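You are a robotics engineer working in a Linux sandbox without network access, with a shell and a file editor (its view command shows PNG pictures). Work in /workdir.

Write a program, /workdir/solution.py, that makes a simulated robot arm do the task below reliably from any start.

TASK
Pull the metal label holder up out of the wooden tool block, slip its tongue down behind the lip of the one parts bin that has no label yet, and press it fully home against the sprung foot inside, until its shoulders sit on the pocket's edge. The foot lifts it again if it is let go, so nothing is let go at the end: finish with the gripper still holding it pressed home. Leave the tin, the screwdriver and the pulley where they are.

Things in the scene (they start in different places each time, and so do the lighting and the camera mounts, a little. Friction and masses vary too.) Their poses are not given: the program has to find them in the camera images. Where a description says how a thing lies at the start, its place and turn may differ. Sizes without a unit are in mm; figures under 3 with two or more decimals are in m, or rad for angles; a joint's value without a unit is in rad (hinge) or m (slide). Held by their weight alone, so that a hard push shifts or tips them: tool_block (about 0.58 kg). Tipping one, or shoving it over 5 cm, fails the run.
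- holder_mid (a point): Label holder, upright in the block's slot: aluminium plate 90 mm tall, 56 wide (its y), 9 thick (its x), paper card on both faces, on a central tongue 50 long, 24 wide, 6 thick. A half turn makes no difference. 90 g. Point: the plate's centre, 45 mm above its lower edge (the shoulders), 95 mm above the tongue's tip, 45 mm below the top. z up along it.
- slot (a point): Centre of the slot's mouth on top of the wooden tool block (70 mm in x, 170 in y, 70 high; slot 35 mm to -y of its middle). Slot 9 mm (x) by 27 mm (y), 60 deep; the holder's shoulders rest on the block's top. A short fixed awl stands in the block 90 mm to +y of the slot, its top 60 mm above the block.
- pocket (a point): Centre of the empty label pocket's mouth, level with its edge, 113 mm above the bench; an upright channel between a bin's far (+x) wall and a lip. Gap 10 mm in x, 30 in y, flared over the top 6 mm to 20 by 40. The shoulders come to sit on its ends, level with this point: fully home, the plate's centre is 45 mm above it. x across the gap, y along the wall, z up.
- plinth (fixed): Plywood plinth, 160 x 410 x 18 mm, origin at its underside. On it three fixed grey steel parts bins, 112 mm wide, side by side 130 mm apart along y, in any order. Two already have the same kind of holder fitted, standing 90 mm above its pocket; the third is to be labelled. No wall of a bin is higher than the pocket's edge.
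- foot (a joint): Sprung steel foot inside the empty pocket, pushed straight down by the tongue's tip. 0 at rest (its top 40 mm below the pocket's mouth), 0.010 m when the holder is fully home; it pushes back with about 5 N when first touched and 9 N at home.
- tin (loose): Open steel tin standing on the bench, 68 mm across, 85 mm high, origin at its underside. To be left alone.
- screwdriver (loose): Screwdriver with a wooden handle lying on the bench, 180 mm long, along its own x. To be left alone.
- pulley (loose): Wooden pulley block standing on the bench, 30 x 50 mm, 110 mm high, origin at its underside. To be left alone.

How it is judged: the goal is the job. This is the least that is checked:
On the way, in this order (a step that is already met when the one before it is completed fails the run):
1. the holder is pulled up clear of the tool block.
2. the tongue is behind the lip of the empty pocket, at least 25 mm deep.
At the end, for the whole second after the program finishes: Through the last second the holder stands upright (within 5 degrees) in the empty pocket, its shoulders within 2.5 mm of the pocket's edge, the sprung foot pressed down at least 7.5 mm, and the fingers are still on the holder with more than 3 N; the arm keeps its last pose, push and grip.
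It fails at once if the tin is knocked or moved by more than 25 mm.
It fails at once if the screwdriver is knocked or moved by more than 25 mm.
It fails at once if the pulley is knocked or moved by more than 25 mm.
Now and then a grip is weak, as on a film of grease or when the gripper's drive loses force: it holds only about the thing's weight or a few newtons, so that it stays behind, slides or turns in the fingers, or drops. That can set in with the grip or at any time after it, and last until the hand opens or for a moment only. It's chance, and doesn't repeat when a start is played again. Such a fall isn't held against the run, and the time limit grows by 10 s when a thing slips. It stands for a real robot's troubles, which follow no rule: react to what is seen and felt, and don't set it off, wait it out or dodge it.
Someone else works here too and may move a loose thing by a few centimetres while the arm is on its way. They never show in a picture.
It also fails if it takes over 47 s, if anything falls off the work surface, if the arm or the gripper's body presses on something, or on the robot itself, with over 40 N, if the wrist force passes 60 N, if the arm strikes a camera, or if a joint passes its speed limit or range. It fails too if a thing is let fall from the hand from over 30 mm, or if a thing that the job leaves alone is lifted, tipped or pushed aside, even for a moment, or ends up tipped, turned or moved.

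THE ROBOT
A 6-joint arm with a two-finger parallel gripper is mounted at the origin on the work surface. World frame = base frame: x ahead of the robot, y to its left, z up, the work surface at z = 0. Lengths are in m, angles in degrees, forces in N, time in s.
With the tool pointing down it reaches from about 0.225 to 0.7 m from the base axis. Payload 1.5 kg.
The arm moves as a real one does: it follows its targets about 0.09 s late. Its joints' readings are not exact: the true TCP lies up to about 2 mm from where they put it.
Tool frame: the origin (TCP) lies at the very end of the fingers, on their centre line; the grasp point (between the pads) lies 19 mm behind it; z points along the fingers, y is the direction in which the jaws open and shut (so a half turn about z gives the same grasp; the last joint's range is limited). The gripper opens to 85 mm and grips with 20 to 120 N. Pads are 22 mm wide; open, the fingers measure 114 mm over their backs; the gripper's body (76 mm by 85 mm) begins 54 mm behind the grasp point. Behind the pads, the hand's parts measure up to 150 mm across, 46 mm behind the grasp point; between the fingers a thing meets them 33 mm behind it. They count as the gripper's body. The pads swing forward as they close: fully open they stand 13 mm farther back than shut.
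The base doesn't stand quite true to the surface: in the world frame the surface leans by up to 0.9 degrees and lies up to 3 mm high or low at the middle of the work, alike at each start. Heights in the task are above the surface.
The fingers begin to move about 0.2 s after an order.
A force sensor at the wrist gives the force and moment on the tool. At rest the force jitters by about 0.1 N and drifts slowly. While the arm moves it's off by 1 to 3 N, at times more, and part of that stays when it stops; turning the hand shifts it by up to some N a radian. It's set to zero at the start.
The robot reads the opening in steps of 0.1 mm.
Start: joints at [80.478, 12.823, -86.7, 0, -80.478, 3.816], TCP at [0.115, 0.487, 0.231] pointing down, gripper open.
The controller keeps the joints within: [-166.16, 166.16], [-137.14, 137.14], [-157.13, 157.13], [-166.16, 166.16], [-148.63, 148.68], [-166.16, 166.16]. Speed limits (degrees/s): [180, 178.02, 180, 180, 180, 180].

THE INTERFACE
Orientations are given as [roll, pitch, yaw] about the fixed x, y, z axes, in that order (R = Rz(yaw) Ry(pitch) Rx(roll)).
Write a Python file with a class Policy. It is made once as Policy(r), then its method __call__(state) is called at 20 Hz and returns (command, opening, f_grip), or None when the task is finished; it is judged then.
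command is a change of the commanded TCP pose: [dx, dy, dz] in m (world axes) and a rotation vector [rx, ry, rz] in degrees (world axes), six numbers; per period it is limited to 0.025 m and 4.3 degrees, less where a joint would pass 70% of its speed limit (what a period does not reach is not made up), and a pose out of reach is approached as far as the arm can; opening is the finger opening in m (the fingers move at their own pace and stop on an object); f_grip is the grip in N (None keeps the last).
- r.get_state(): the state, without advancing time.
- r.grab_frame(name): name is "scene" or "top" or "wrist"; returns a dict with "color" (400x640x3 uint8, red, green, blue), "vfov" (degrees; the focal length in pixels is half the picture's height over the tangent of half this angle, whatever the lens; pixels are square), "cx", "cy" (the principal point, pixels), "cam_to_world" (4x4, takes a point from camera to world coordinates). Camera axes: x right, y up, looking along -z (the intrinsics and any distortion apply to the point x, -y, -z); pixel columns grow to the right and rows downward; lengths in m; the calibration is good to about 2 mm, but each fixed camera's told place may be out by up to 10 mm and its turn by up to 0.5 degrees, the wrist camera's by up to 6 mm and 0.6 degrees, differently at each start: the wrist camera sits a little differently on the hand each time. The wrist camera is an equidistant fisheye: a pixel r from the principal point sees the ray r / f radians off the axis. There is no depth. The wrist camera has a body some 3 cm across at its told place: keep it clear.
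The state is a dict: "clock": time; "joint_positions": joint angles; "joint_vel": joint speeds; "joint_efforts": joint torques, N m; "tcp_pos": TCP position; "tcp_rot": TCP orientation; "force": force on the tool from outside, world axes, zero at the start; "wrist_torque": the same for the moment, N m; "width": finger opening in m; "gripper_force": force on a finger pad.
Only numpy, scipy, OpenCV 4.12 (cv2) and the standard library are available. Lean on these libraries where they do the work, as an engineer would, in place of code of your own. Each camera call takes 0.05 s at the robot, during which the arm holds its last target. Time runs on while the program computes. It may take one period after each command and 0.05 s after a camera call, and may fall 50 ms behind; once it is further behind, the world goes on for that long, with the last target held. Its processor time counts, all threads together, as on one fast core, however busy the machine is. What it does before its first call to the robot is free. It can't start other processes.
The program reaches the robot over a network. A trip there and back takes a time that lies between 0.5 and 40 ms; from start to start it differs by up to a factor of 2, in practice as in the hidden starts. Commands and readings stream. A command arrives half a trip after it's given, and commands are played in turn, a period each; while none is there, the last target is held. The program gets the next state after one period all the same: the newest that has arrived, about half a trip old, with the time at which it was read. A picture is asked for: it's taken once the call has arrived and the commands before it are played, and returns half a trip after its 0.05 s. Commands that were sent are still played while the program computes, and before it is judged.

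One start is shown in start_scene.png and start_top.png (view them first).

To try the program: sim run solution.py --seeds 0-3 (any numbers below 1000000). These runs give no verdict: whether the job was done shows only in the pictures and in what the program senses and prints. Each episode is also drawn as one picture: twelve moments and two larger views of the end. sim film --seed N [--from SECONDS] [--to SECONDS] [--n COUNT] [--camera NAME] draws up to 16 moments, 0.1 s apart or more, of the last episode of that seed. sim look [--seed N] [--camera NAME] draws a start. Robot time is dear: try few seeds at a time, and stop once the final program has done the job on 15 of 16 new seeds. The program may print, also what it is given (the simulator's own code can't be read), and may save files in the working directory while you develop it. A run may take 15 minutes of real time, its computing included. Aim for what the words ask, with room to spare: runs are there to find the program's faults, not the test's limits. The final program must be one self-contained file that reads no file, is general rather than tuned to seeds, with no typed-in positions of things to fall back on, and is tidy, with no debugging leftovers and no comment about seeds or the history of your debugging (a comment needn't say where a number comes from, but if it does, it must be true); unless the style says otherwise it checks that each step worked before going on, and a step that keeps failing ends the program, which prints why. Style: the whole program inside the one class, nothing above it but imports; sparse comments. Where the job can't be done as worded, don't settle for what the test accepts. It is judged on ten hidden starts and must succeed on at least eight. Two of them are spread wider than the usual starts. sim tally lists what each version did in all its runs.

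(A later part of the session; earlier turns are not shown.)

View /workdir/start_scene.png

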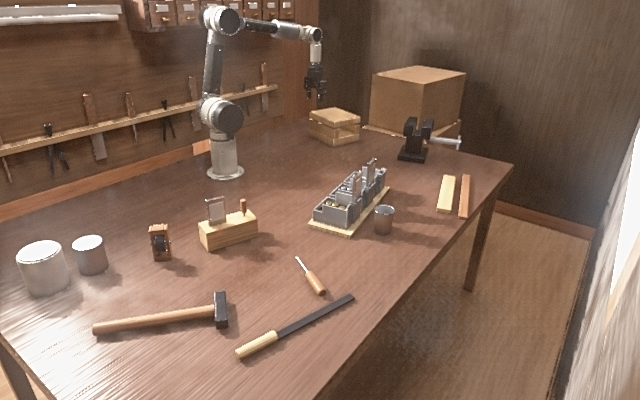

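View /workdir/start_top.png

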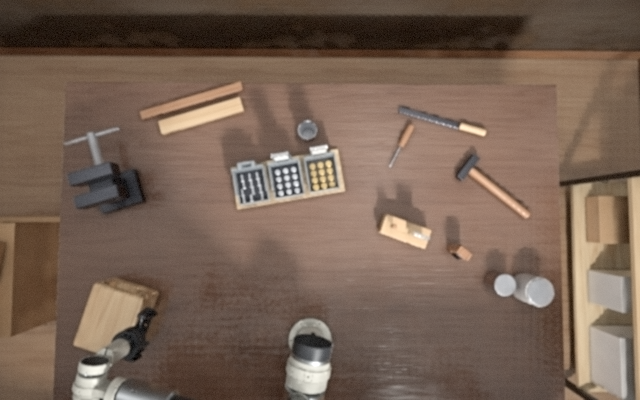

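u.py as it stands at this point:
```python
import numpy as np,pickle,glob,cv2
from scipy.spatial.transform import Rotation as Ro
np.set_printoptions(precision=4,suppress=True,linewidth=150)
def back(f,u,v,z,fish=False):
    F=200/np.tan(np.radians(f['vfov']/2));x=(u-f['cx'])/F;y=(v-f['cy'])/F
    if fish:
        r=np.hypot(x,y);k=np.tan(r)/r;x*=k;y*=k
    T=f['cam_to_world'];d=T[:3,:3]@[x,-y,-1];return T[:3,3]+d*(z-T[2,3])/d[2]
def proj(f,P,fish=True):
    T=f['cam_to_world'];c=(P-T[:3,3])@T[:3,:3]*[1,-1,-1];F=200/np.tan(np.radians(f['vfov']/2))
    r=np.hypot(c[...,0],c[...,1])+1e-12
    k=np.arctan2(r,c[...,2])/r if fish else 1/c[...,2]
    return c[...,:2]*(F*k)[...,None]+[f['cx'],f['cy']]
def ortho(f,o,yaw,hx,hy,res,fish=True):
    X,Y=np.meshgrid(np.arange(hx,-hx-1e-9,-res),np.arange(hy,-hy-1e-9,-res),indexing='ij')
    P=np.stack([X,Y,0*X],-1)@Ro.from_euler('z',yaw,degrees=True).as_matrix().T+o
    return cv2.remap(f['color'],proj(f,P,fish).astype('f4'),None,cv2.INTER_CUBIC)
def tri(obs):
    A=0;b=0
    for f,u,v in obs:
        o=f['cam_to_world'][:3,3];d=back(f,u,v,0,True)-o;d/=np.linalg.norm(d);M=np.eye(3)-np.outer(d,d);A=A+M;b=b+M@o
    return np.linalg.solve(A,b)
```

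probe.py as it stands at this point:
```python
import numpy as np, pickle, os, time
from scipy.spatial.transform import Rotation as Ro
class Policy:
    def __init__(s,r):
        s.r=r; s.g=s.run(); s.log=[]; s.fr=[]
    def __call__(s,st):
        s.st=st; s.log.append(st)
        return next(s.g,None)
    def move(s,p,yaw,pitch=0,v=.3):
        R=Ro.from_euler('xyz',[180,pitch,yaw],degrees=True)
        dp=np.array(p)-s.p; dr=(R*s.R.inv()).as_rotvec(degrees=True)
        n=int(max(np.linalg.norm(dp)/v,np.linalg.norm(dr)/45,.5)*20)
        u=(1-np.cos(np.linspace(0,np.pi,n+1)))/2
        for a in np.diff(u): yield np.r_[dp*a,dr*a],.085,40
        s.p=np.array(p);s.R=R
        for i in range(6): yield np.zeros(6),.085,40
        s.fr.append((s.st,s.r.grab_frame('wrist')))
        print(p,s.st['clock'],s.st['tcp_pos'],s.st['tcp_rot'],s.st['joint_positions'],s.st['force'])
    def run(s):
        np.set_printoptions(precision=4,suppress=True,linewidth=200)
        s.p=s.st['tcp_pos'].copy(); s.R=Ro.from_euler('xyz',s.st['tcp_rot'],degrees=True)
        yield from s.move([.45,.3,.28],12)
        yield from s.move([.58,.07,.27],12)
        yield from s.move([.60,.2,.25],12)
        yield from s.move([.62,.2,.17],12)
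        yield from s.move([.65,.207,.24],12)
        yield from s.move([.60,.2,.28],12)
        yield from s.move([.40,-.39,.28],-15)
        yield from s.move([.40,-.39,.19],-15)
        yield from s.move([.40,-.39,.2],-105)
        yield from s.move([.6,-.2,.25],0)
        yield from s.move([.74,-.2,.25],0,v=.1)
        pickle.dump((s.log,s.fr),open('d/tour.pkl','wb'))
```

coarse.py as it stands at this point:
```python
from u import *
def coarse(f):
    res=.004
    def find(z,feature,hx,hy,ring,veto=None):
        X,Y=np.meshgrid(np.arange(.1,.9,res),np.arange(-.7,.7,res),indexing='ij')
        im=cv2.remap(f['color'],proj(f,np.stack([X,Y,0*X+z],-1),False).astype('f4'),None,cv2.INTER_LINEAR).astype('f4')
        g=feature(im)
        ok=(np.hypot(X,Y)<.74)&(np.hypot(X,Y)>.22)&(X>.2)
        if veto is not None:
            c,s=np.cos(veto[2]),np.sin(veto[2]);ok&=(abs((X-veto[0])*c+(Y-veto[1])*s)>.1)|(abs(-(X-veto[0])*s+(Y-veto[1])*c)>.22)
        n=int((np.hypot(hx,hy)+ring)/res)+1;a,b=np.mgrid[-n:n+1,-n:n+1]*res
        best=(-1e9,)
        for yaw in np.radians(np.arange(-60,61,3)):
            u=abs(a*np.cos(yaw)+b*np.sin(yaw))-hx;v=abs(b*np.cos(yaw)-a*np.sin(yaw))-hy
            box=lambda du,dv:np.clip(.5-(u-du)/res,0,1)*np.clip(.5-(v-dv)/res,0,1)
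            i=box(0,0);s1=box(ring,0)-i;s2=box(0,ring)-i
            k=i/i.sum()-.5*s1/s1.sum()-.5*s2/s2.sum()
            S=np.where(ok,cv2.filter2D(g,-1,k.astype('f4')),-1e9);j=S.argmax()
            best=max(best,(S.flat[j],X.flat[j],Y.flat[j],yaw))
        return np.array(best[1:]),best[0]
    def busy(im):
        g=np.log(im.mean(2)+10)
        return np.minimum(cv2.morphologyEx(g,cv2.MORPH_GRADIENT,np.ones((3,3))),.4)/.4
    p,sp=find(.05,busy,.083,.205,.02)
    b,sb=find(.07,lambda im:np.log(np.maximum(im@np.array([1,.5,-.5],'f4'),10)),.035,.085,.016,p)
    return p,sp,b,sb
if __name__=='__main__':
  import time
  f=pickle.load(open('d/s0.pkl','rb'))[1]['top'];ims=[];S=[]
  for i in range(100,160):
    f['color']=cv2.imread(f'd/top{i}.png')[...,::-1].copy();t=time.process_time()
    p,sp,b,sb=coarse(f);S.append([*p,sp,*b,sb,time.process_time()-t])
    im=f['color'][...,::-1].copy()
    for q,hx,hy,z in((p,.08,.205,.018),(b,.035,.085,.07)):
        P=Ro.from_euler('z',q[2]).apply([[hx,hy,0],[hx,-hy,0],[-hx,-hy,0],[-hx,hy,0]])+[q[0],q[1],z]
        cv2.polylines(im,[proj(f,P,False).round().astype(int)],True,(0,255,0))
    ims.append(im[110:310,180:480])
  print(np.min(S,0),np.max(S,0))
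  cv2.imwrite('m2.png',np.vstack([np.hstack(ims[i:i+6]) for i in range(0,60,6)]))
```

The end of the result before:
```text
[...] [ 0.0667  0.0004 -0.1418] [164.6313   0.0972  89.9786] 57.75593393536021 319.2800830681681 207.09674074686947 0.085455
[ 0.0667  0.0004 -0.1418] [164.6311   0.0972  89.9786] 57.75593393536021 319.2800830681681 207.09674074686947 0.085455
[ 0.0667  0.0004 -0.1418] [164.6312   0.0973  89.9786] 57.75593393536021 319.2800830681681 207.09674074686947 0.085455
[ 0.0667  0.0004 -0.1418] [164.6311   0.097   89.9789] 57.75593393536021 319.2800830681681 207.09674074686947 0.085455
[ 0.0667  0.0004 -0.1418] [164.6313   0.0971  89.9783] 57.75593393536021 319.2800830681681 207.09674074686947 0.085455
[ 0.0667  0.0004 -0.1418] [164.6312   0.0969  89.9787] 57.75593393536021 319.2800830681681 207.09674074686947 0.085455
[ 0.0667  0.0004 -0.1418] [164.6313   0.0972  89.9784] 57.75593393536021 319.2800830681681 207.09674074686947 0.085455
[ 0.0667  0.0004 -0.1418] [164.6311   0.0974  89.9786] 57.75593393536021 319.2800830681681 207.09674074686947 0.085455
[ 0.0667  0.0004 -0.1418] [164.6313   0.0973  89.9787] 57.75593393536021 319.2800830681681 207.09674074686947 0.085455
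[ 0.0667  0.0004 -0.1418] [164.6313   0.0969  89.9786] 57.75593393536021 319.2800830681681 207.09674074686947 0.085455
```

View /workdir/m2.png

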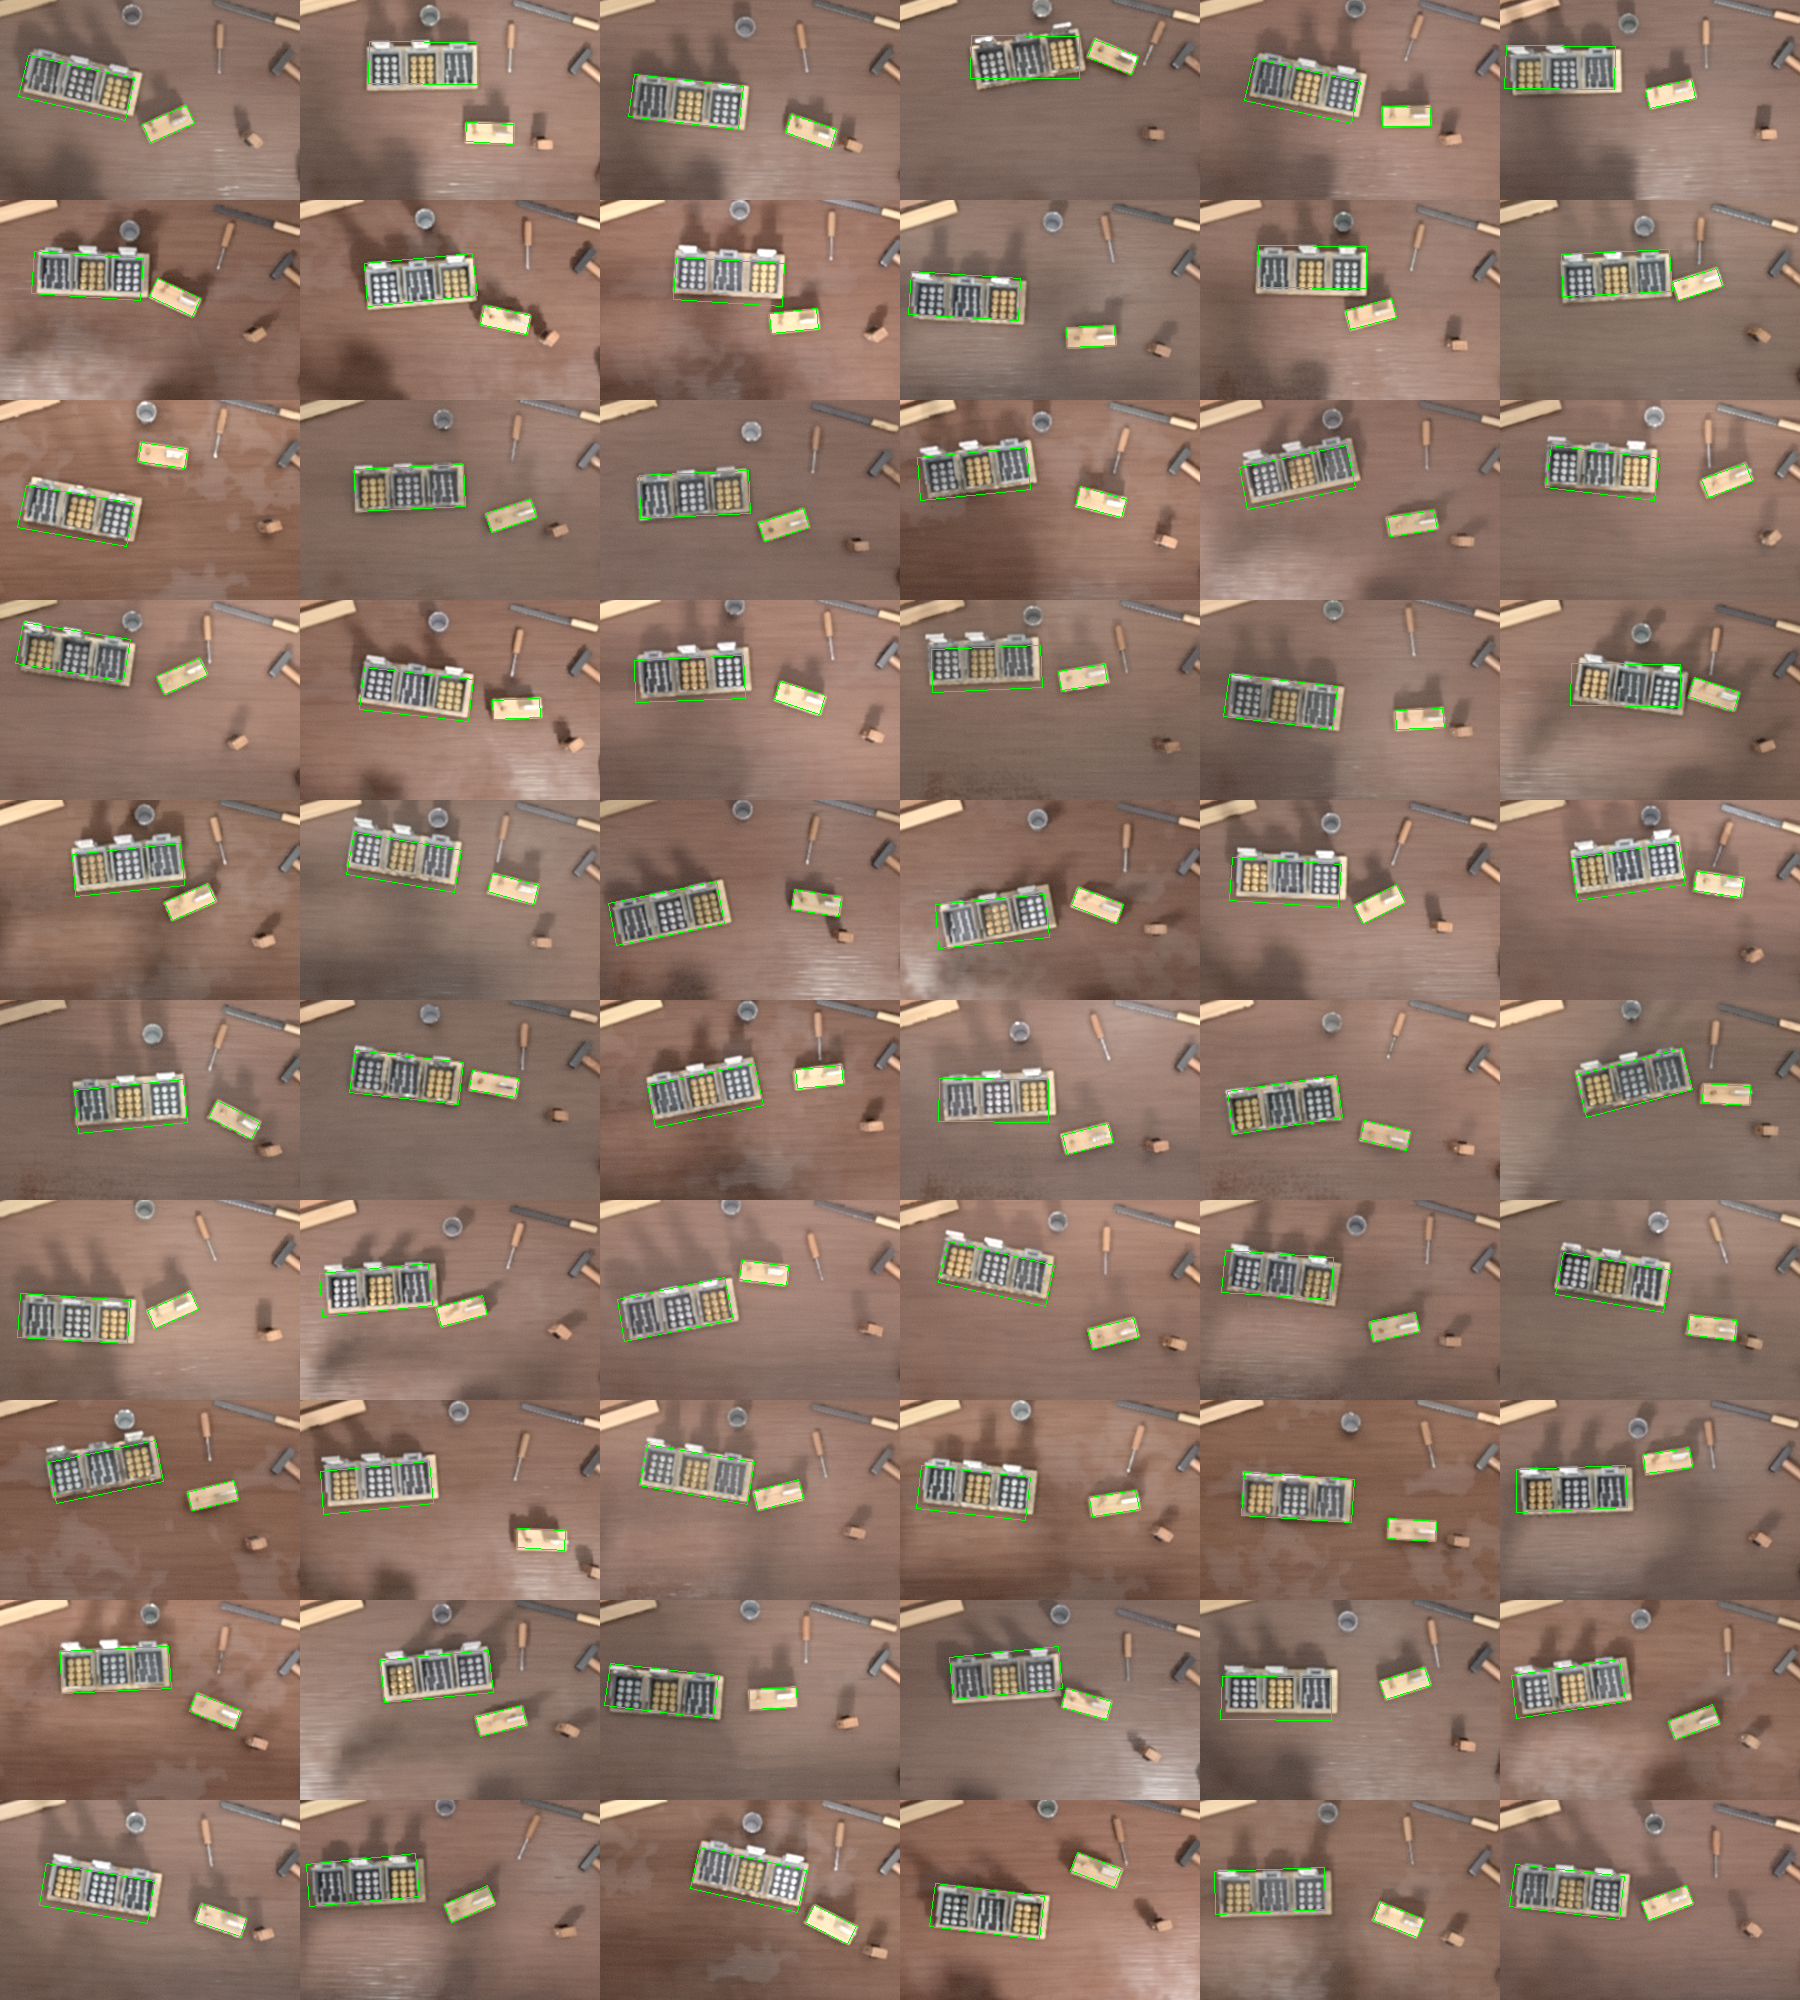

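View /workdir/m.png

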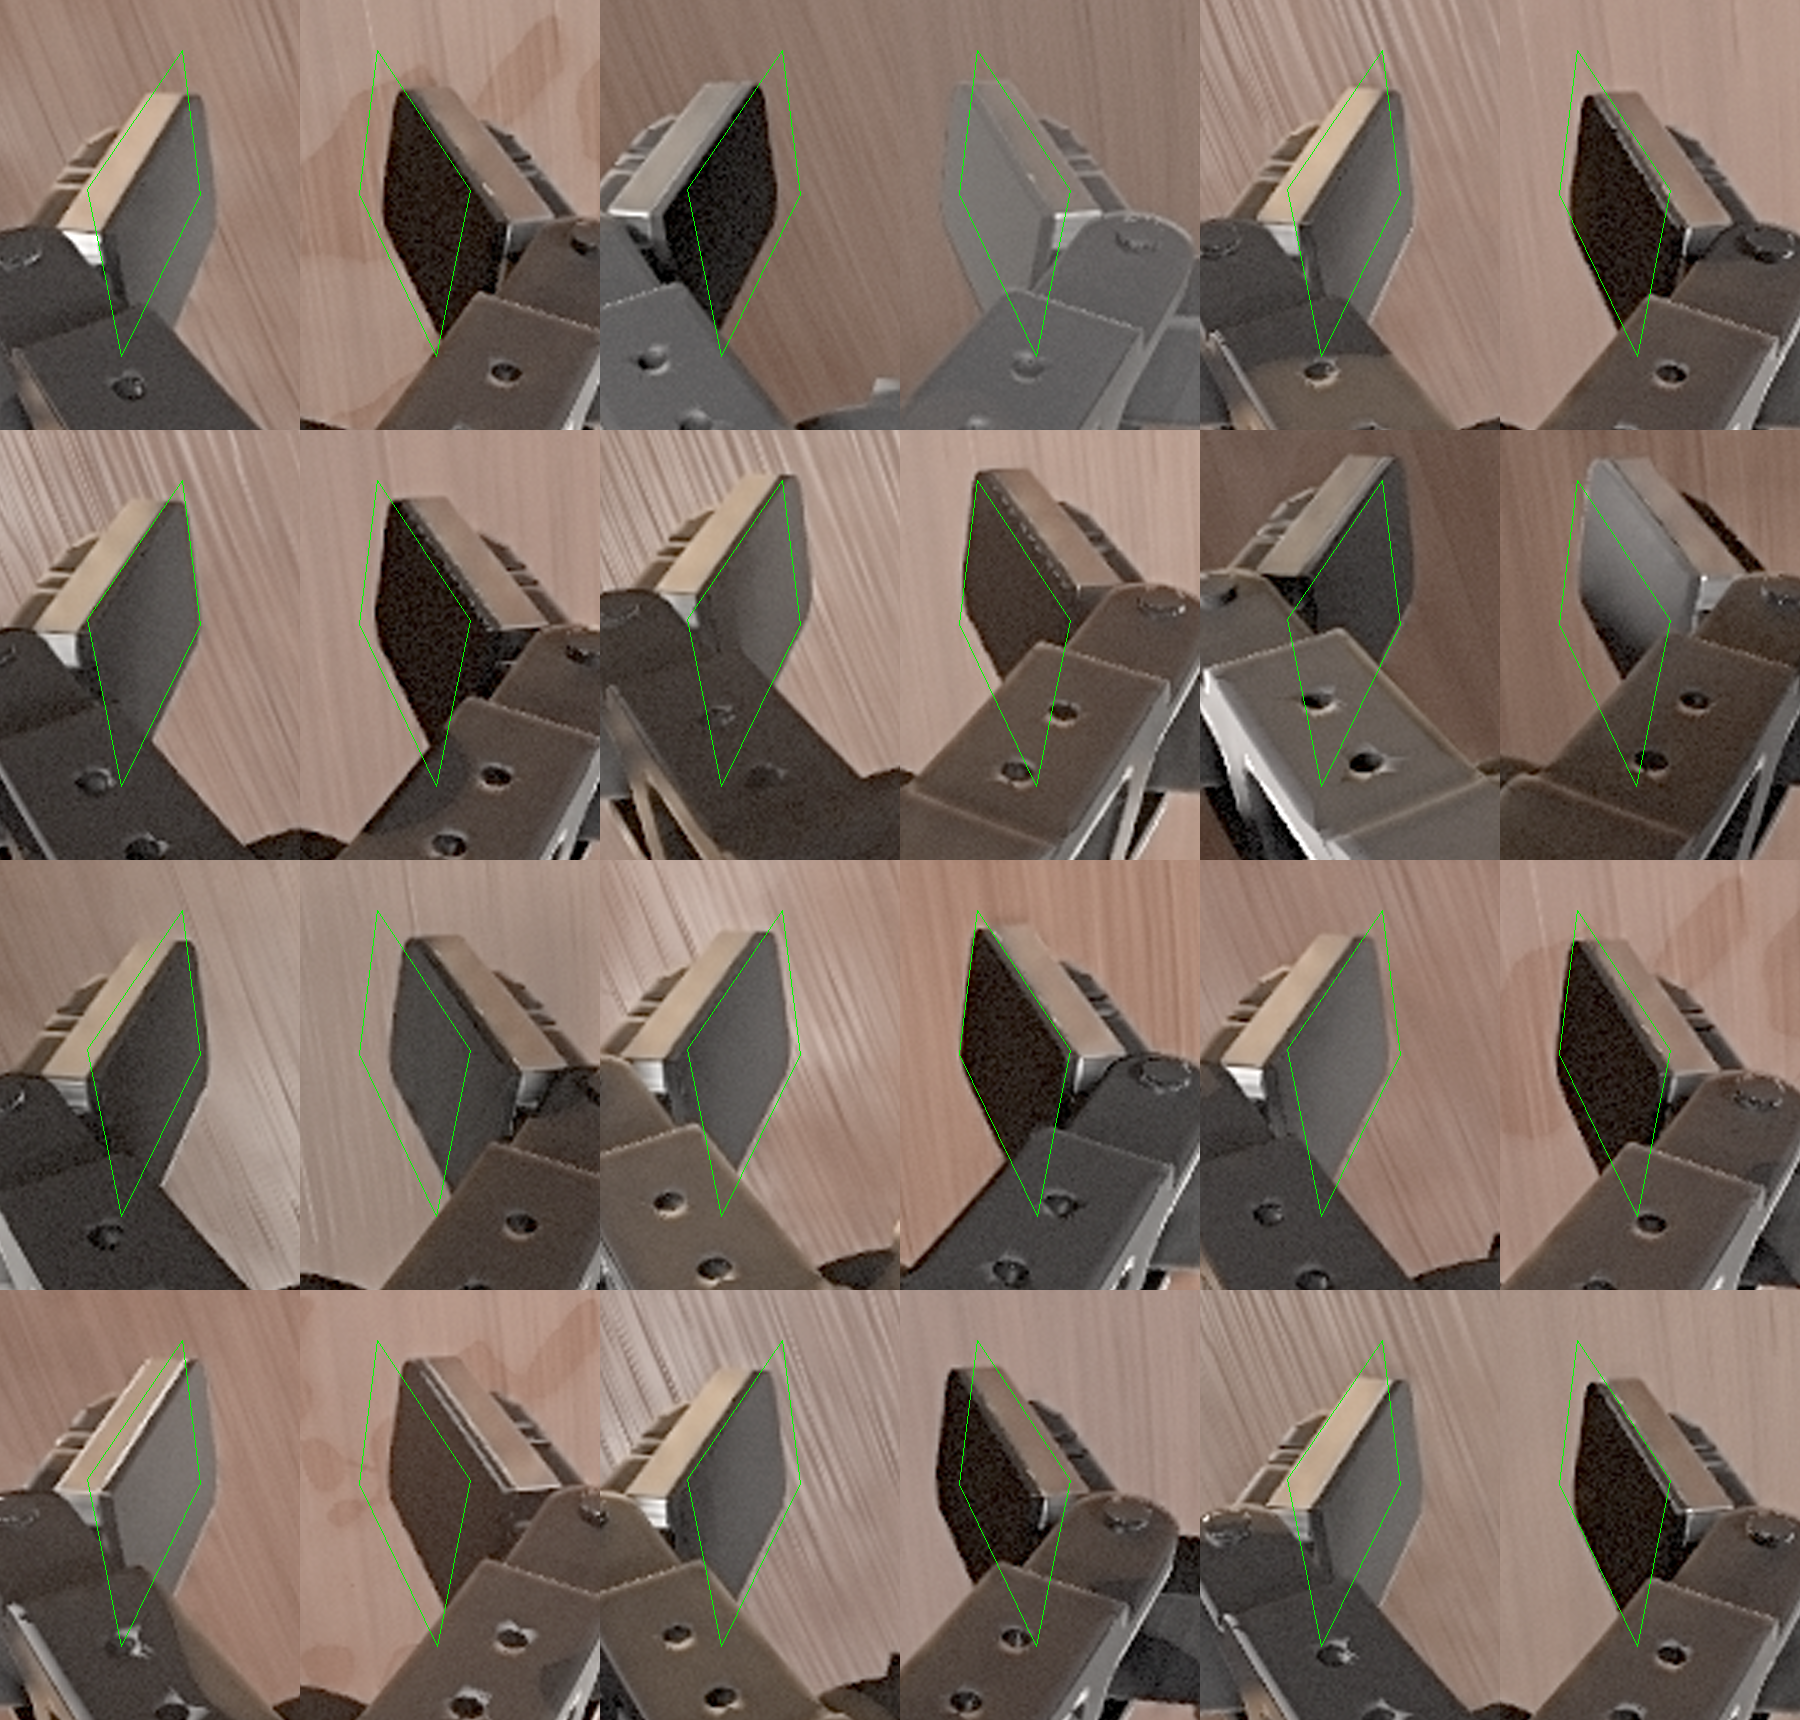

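```bash
cd /workdir; python3 - <<'E'
s=open('probe.py').read()
s=s[:s.index('        yield from s.move([.45')]
u=open('u.py').read();c=open('coarse.py').read();c=c[c.index('def coarse'):c.index("if __name")]
s=u+c+s.replace("print(p,s.st['clock']","(p,s.st['clock']")+'''        s.fr.append((s.st,s.r.grab_frame('wrist')))
        p,_,b,_=coarse(s.r.grab_frame('top'))
        at=lambda q,x,y,z:Ro.from_euler('z',q[2]).apply([x,y,z])+[q[0],q[1],0]
        P=np.degrees(p[2]);B=np.degrees(b[2])
        yield from s.move(at(p,-.02,-.02,.28),P+60)
        yield from s.move(at(p,-.03,0,.26),P)
        for y in(.13,0,-.13): yield from s.move(at(p,0,y,.23),P)
        yield from s.move(at(b,-.05,-.035,.25),B)
        yield from s.move(at(b,-.03,-.035,.195),B)
        n='d/start_%d.pkl'%(time.time()*1e6);print(n)
        pickle.dump((p,b,s.fr,s.log),open(n,'wb'))
'''
open('probe2.py','w').write(s)
E
sim run probe2.py --seeds 1-6 > o.txt; cat o.txt | grep -v drawn; python3 - <<'E'
import re,os
from u import *
for s,n in re.findall(r'seed (\d+): ran.*?(d/start_\d+.pkl)',open('o.txt').read(),re.S): os.rename(n,f'd/t{s}.pkl')
rows=[]
for s,k in zip(range(1,6),(4,3,5,4,3)):
    fr=pickle.load(open(f'd/t{s}.pkl','rb'))[2]
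    rows.append(np.hstack([fr[i][1]['color'][...,::-1] for i in (2,k,7)]))
cv2.imwrite('m.png',np.vstack(rows))
E
```

View /workdir/m.png

```text
seed 1: ran (10.69 s, 0.24 s of it while the program computed)
  peaks (forces smoothed over 0.04 s; joint_speed as a share of its limit): {'wrist_N': 2.09, 'joint_speed': 0.4}
  printed:
    d/start_1799188753457644.pkl
seed 2: ran (10.34 s, 0.24 s of it while the program computed)
  peaks (forces smoothed over 0.04 s; joint_speed as a share of its limit): {'wrist_N': 2.15, 'joint_speed': 0.45}
  printed:
    d/start_1799188753364631.pkl
seed 3: ran (10.05 s, 0.25 s of it while the program computed)
  peaks (forces smoothed over 0.04 s; joint_speed as a share of its limit): {'wrist_N': 2.09, 'joint_speed': 0.4}
  printed:
    d/start_1799188753115594.pkl
seed 4: ran (10.62 s, 0.24 s of it while the program computed)
  peaks (forces smoothed over 0.04 s; joint_speed as a share of its limit): {'wrist_N': 2.1, 'joint_speed': 0.41}
  printed:
    d/start_1799188753353001.pkl
seed 5: ran (10.74 s, 0.25 s of it while the program computed)
  peaks (forces smoothed over 0.04 s; joint_speed as a share of its limit): {'wrist_N': 2.16, 'joint_speed': 0.4}
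  printed:
    d/start_1799188759573934.pkl
seed 6: ran (10.83 s, 0.24 s of it while the program computed)
  peaks (forces smoothed over 0.04 s; joint_speed as a share of its limit): {'wrist_N': 2.17, 'joint_speed': 0.4}
  printed:
    d/start_1799188759727051.pkl
6 run
```

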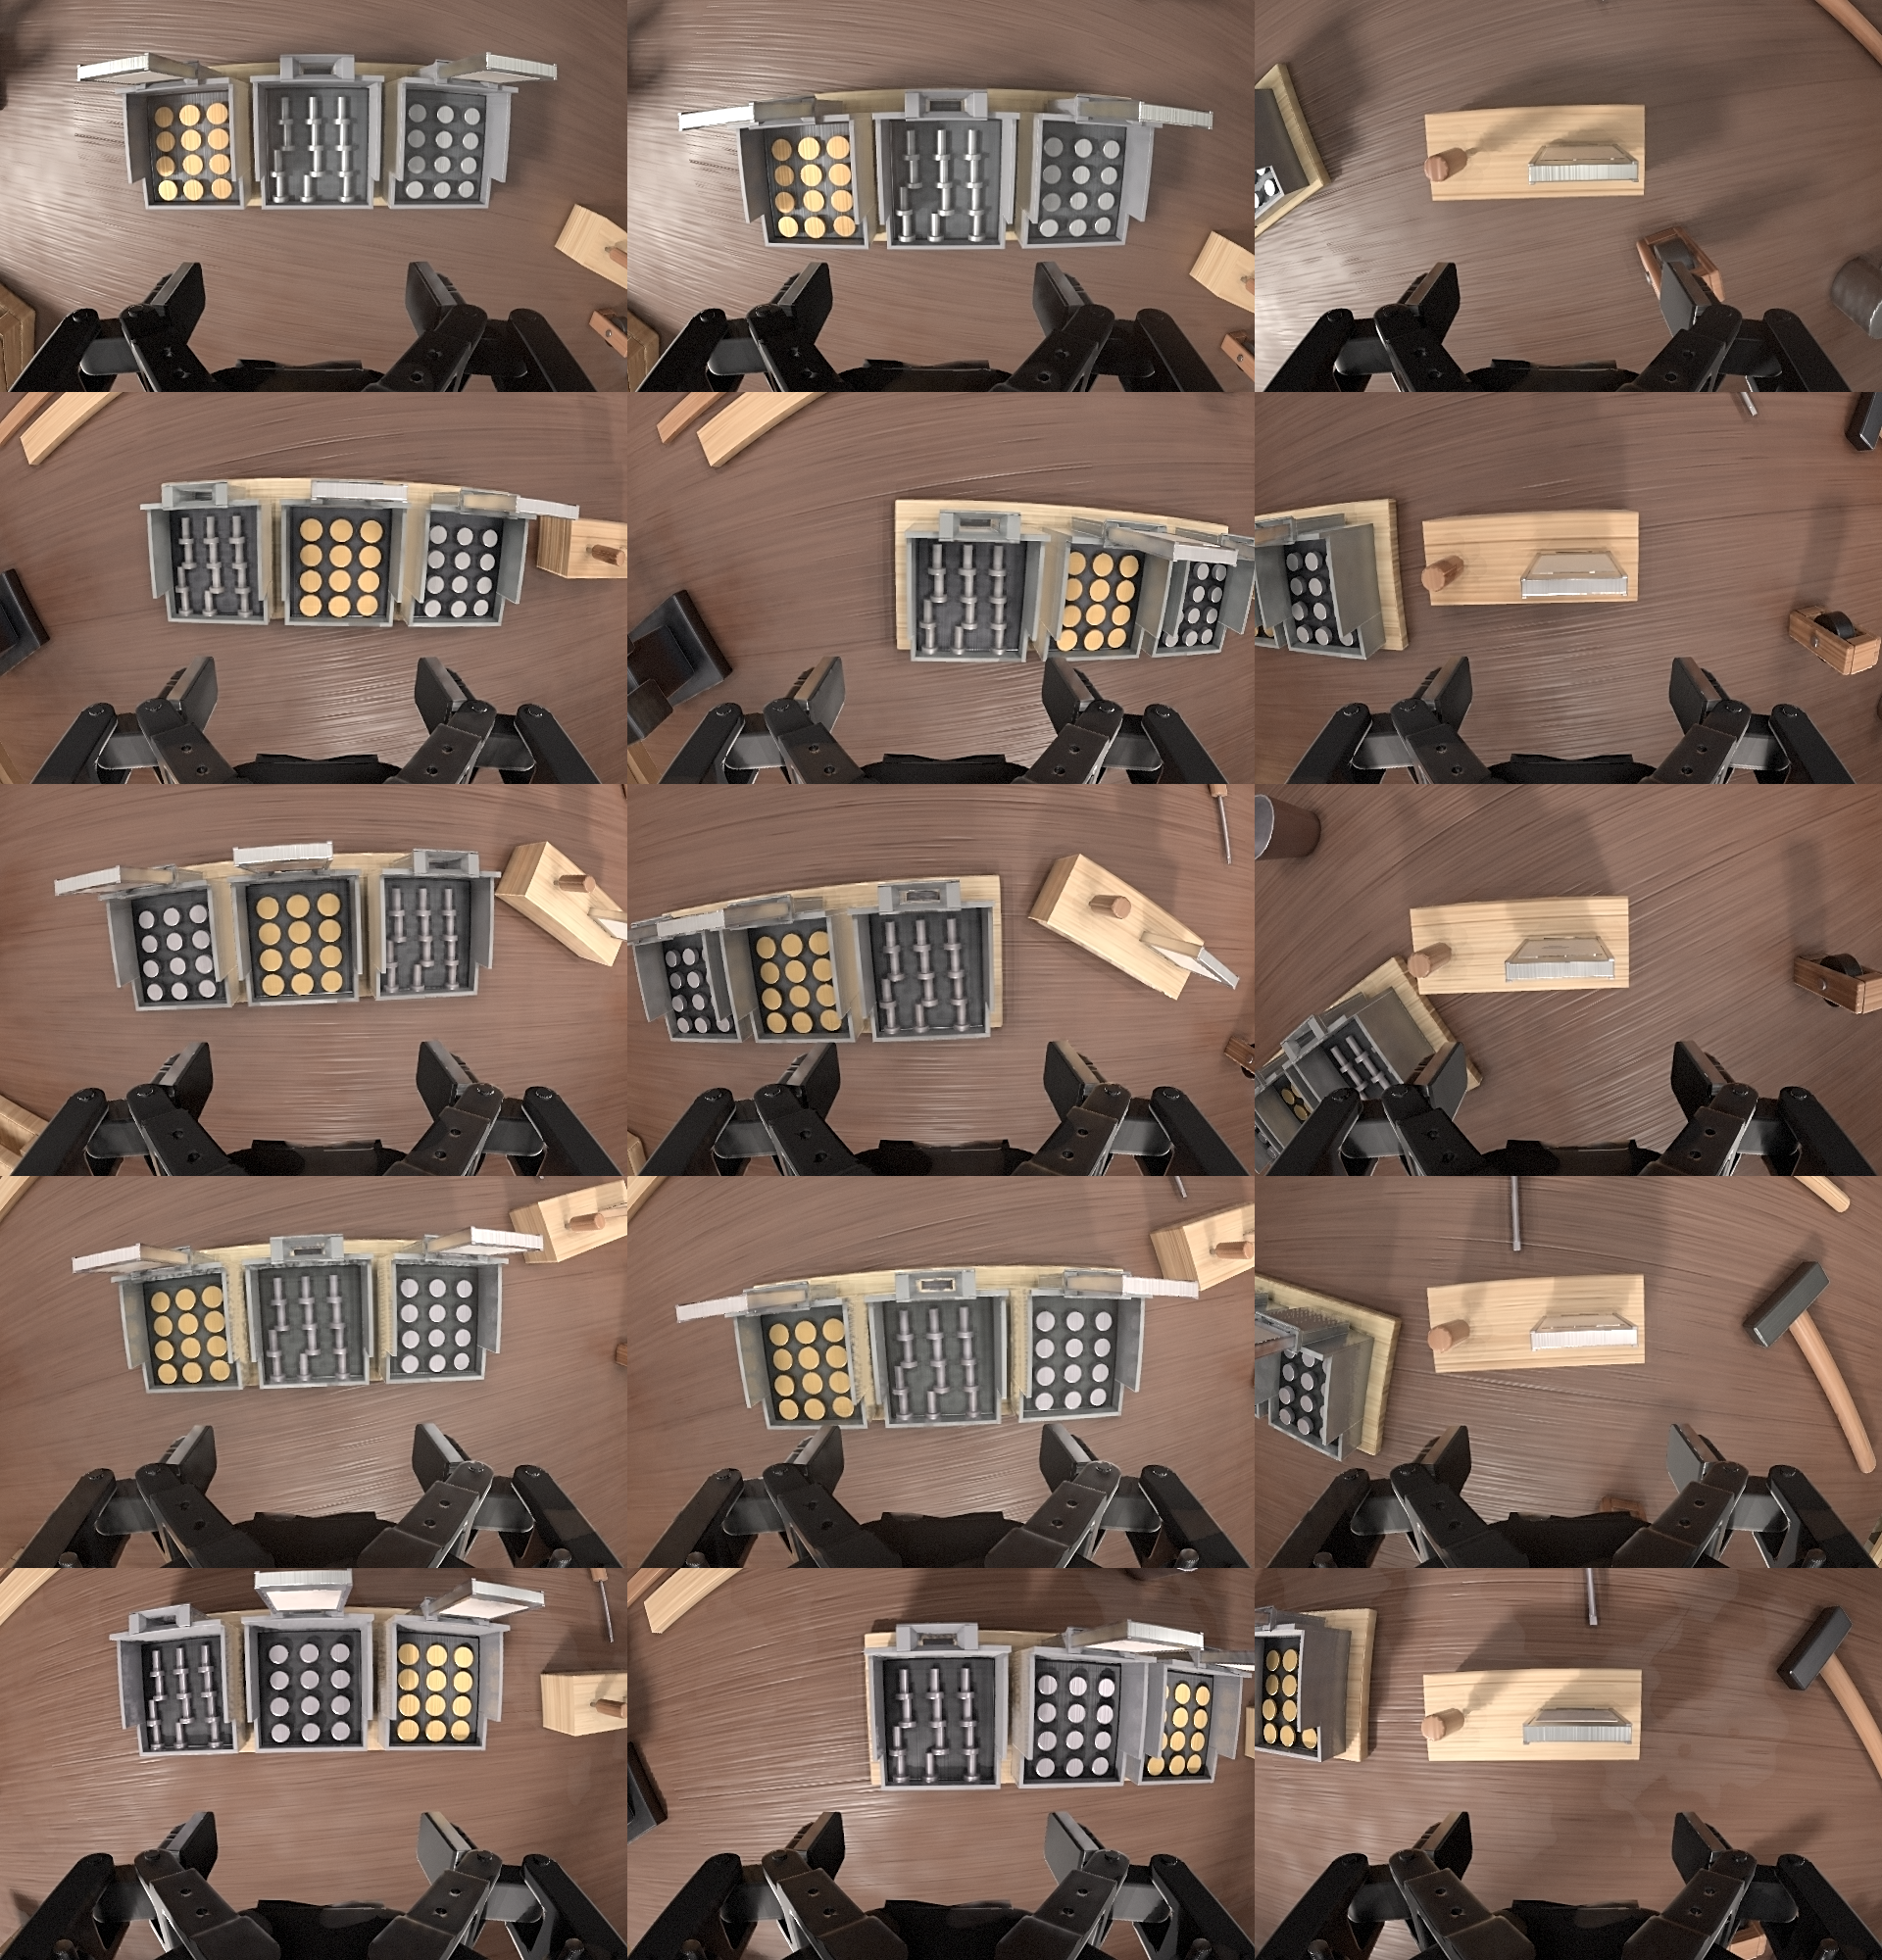

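```bash
cd /workdir; cat > vis.py <<'E'
import cv2
import numpy as np
from scipy.optimize import least_squares
from scipy.spatial.transform import Rotation


class V:
    @staticmethod
    def pose(xyz=(0, 0, 0), rotvec=(0, 0, 0)):
        T = np.eye(4)
        T[:3, :3] = cv2.Rodrigues(np.array(rotvec, float))[0]
        T[:3, 3] = xyz
        return T

    @staticmethod
    def apply(T, points):
        return points @ T[:3, :3].T + T[:3, 3]

    @staticmethod
    def project(view, points):
        T = view["cam_to_world"]
        c = (points - T[:3, 3]) @ (T[:3, :3] * [1, -1, -1])
        if view["fisheye"]:
            r = np.hypot(c[..., 0], c[..., 1]) + 1e-12
            scale = np.arctan2(r, c[..., 2]) / r
        else:
            scale = 1 / c[..., 2]
        focal = len(view["color"]) / 2 / np.tan(np.radians(view["vfov"] / 2))
        return c[..., :2] * (focal * scale)[..., None] + [view["cx"], view["cy"]]

    @staticmethod
    def pixels(image, uv):
        flat = uv.reshape(-1, uv.shape[-2], 2).astype(np.float32)
        values = cv2.remap(image, flat, None, cv2.INTER_LINEAR, borderMode=cv2.BORDER_REPLICATE)
        return values.reshape(uv.shape[:-1] + image.shape[2:])

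    @staticmethod
    def edges(corners, step, bright=0, mirror=False):
        """Rows of (point, tangent, polarity); polarity 1 means brighter on the left, seen from above."""
        rows = []
        corners = np.array(corners, float) / 1000
        for line in [corners, corners[::-1] * [1, -1, 1]][:1 + mirror]:
            for a, b in zip(line, line[1:]):
                length = np.linalg.norm(b - a)
                n = max(1, round(1000 * length / step))
                rows += [[*(a + (b - a) * (i + .5) / n), *((b - a) / length), bright] for i in range(n)]
        return np.array(rows)

    def rectangle(self, hx, hy, z, step, bright=0):
        return self.edges([(hx, -hy, z), (hx, hy, z), (-hx, hy, z), (-hx, -hy, z), (hx, -hy, z)], step, bright)

    def outline(self, view, model, T):
        uv = self.project(view, self.apply(T, model[:, :3]))
        along = self.project(view, self.apply(T, model[:, :3] + 1e-4 * model[:, 3:6])) - uv
        return uv, along[:, ::-1] * [1, -1] / np.linalg.norm(along, axis=1, keepdims=True)

    def contrast(self, view, uv, normal, polarity, blur):
        if blur not in view:
            view[blur] = np.log(cv2.GaussianBlur(view["color"].astype(np.float32), (0, 0), blur) + 25)
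        step = self.pixels(view[blur], uv + blur * normal) - self.pixels(view[blur], uv - blur * normal)
        light = (step[..., 0] + step[..., 1] + step[..., 2]) / 3
        size = np.hypot(light, 1.5 * (step[..., 0] - step[..., 2]))
        return size * (light * polarity >= 0)

    def support(self, view, model, T):
        """The share of the model's edge points that lie on an edge in the picture."""
        uv, normal = self.outline(view, model, T)
        offsets = np.linspace(-1, 1, 5)[:, None, None]
        return np.mean(self.contrast(view, uv + offsets * normal, normal, model[:, 6], .8).max(0) > .07)

    def search(self, view, model, starts, spans, step, blur):
        """The best of the starting poses, each shifted over a grid along its own axes."""
        axes = [np.arange(-round(s / step), round(s / step) + 1) * step for s in spans]
        shifts = np.stack(np.meshgrid(*axes), -1).reshape(-1, 3)
        best, best_score = None, -1
        for T in starts:
            normal = self.outline(view, model, T)[1]
            uv = self.project(view, self.apply(T, model[:, :3]) + (shifts @ T[:3, :3].T)[:, None])
            c = self.contrast(view, uv, normal, model[:, 6], blur) ** 2
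            score = (c / (c + .1 ** 2)).mean(1)
            if score.max() > best_score:
                best, best_score = T @ self.pose(shifts[score.argmax()]), score.max()
        return best

    def refine(self, views, model, T, sigma, reaches=(5, 3, 2)):
        """Least-squares fit to the nearest edges; sigma is the prior's spread on each of the six freedoms."""
        x = np.zeros(6)
        moved = lambda x: T @ self.pose(*(x * sigma).reshape(2, 3))
        for reach in reaches:
            matches = [self.match(view, model, moved(x), reach) for view in views]

            def residuals(x):
                points = self.apply(moved(x), model[:, :3])
                return np.concatenate([weight * ((self.project(view, points) - uv) * normal).sum(1)
                                       for view, (uv, normal, weight) in zip(views, matches)]
                                      + [x / 4] * 16)

            x = least_squares(residuals, x, loss="cauchy", f_scale=reach / 4, max_nfev=10).x
        return moved(x)

    def match(self, view, model, T, reach):
        uv, normal = self.outline(view, model, T)
        offsets = np.arange(-reach, reach + .1, .25)[:, None]
        c = self.contrast(view, uv + offsets[..., None] * normal, normal, model[:, 6], .8)
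        peak = offsets[(c * np.exp(-.5 * (offsets / reach) ** 2)).argmax(0), 0]
        near = c ** 4 * (abs(offsets - peak) <= 1) + 1e-12
        offset = (near * offsets).sum(0) / near.sum(0)
        return uv + offset[:, None] * normal, normal, np.clip((c.max(0) - .03) / .08, 0, 1)
E
cat > t1.py <<'E'
from u import *
from vis import *
import time
v=V()
l,fr=pickle.load(open('d/tour.pkl','rb'));F=[x[1] for x in fr]
R=Ro.from_euler('z',-11,degrees=True);o=np.array([0.5977,0.2779,0])+R.apply([.0065,.0007,0])
for P in [tri([(F[0],276.7,96.7),(F[5],157.3,230)]),tri([(F[0],266.7,130),(F[5],160.7,246.7)]),back(F[5],198.3,116.7,.018,True),back(F[0],254,128,.018,True)]: print(R.inv().apply(P-o))
def TT(st):
  T=np.eye(4);T[:3,:3]=Ro.from_euler('xyz',st['tcp_rot'],degrees=True).as_matrix();T[:3,3]=st['tcp_pos'];return T
pads=np.vstack([v.edges([(9,42.7,-13),(-9,42.7,-13)],1.5,mirror=True),v.edges([(-11,42.7,-15),(-11,42.7,-34)],1.5,mirror=True),v.edges([(11,43.2,-13),(11,49,-13)],1,mirror=True)])
ims=[];X=[]
for i in range(12):
  st,f=pickle.load(open(f'd/s{i}.pkl','rb'));w=f['wrist'];w['fisheye']=True
  w['cam_to_world']=np.linalg.inv(TT(st))@w['cam_to_world'];t=time.process_time()
  T=v.search(w,pads,[np.eye(4)],(.009,.009,.007),.001,2)
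  T=v.refine([w],pads,T,[.004]*3+[.003,.003,.006]);X.append(np.r_[T[:3,3]*1000,Ro.from_matrix(T[:3,:3]).as_rotvec(degrees=True)])
  print(X[-1].round(2),v.support(w,pads,T),time.process_time()-t)
  im=cv2.resize((255*(w['color'][...,::-1]/255)**.7).astype('u1'),None,fx=3,fy=3,interpolation=cv2.INTER_CUBIC)
  for p in v.outline(w,pads,T)[0]: cv2.circle(im,(p*3+1).round().astype(int),1,(0,255,0),-1)
  ims.append(np.hstack([im[720:1100,450:750],im[720:1100,1200:1500]]))
print(np.mean(X,0))
cv2.imwrite('m.png',np.vstack([np.hstack(ims[i:i+3]) for i in range(0,12,3)]))
E
OMP_NUM_THREADS=1 python3 t1.py
```

View /workdir/m.png

```text
[-0.0981  0.0578  0.0911]
[-0.1331  0.0587  0.059 ]
[0.0161 0.0733 0.018 ]
[-0.1404  0.078   0.018 ]
[-2.93  2.88 -2.01  0.05 -0.   -0.25] 0.8387096774193549 0.04917159900000001
[-2.05 -3.01 -1.38  0.04 -0.01 -0.16] 0.8064516129032258 0.038655788000000024
[-3.99  1.8   0.17 -0.08 -0.01  0.37] 0.8387096774193549 0.03702023799999998
[ 0.68  1.18 -2.93  0.01  0.   -0.04] 0.8064516129032258 0.034133568999999975
[ 1.23  1.1   4.37  0.03 -0.01 -0.17] 0.8064516129032258 0.035704075
[ 3.5   2.56  1.94  0.03 -0.02 -0.17] 0.9516129032258065 0.03283215700000003
[ 0.23  2.76 -4.5   0.02 -0.   -0.11] 0.8064516129032258 0.031404361999999963
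[ 0.15 -0.63 -1.86 -0.01 -0.01 -0.02] 0.8064516129032258 0.032795685999999935
[-1.22 -1.02 -1.59 -0.08  0.    0.37] 0.8064516129032258 0.03431798099999994
[ 0.16  3.31 -2.   -0.03  0.    0.08] 0.8064516129032258 0.033457446
[-3.09 -2.75  2.43  0.02  0.   -0.1 ] 0.8064516129032258 0.03571036900000002
[-4.35  2.73  1.45 -0.09 -0.    0.44] 0.8064516129032258 0.03338759300000005
[-0.9723  0.9089 -0.4929 -0.0075 -0.0041  0.0196]
```

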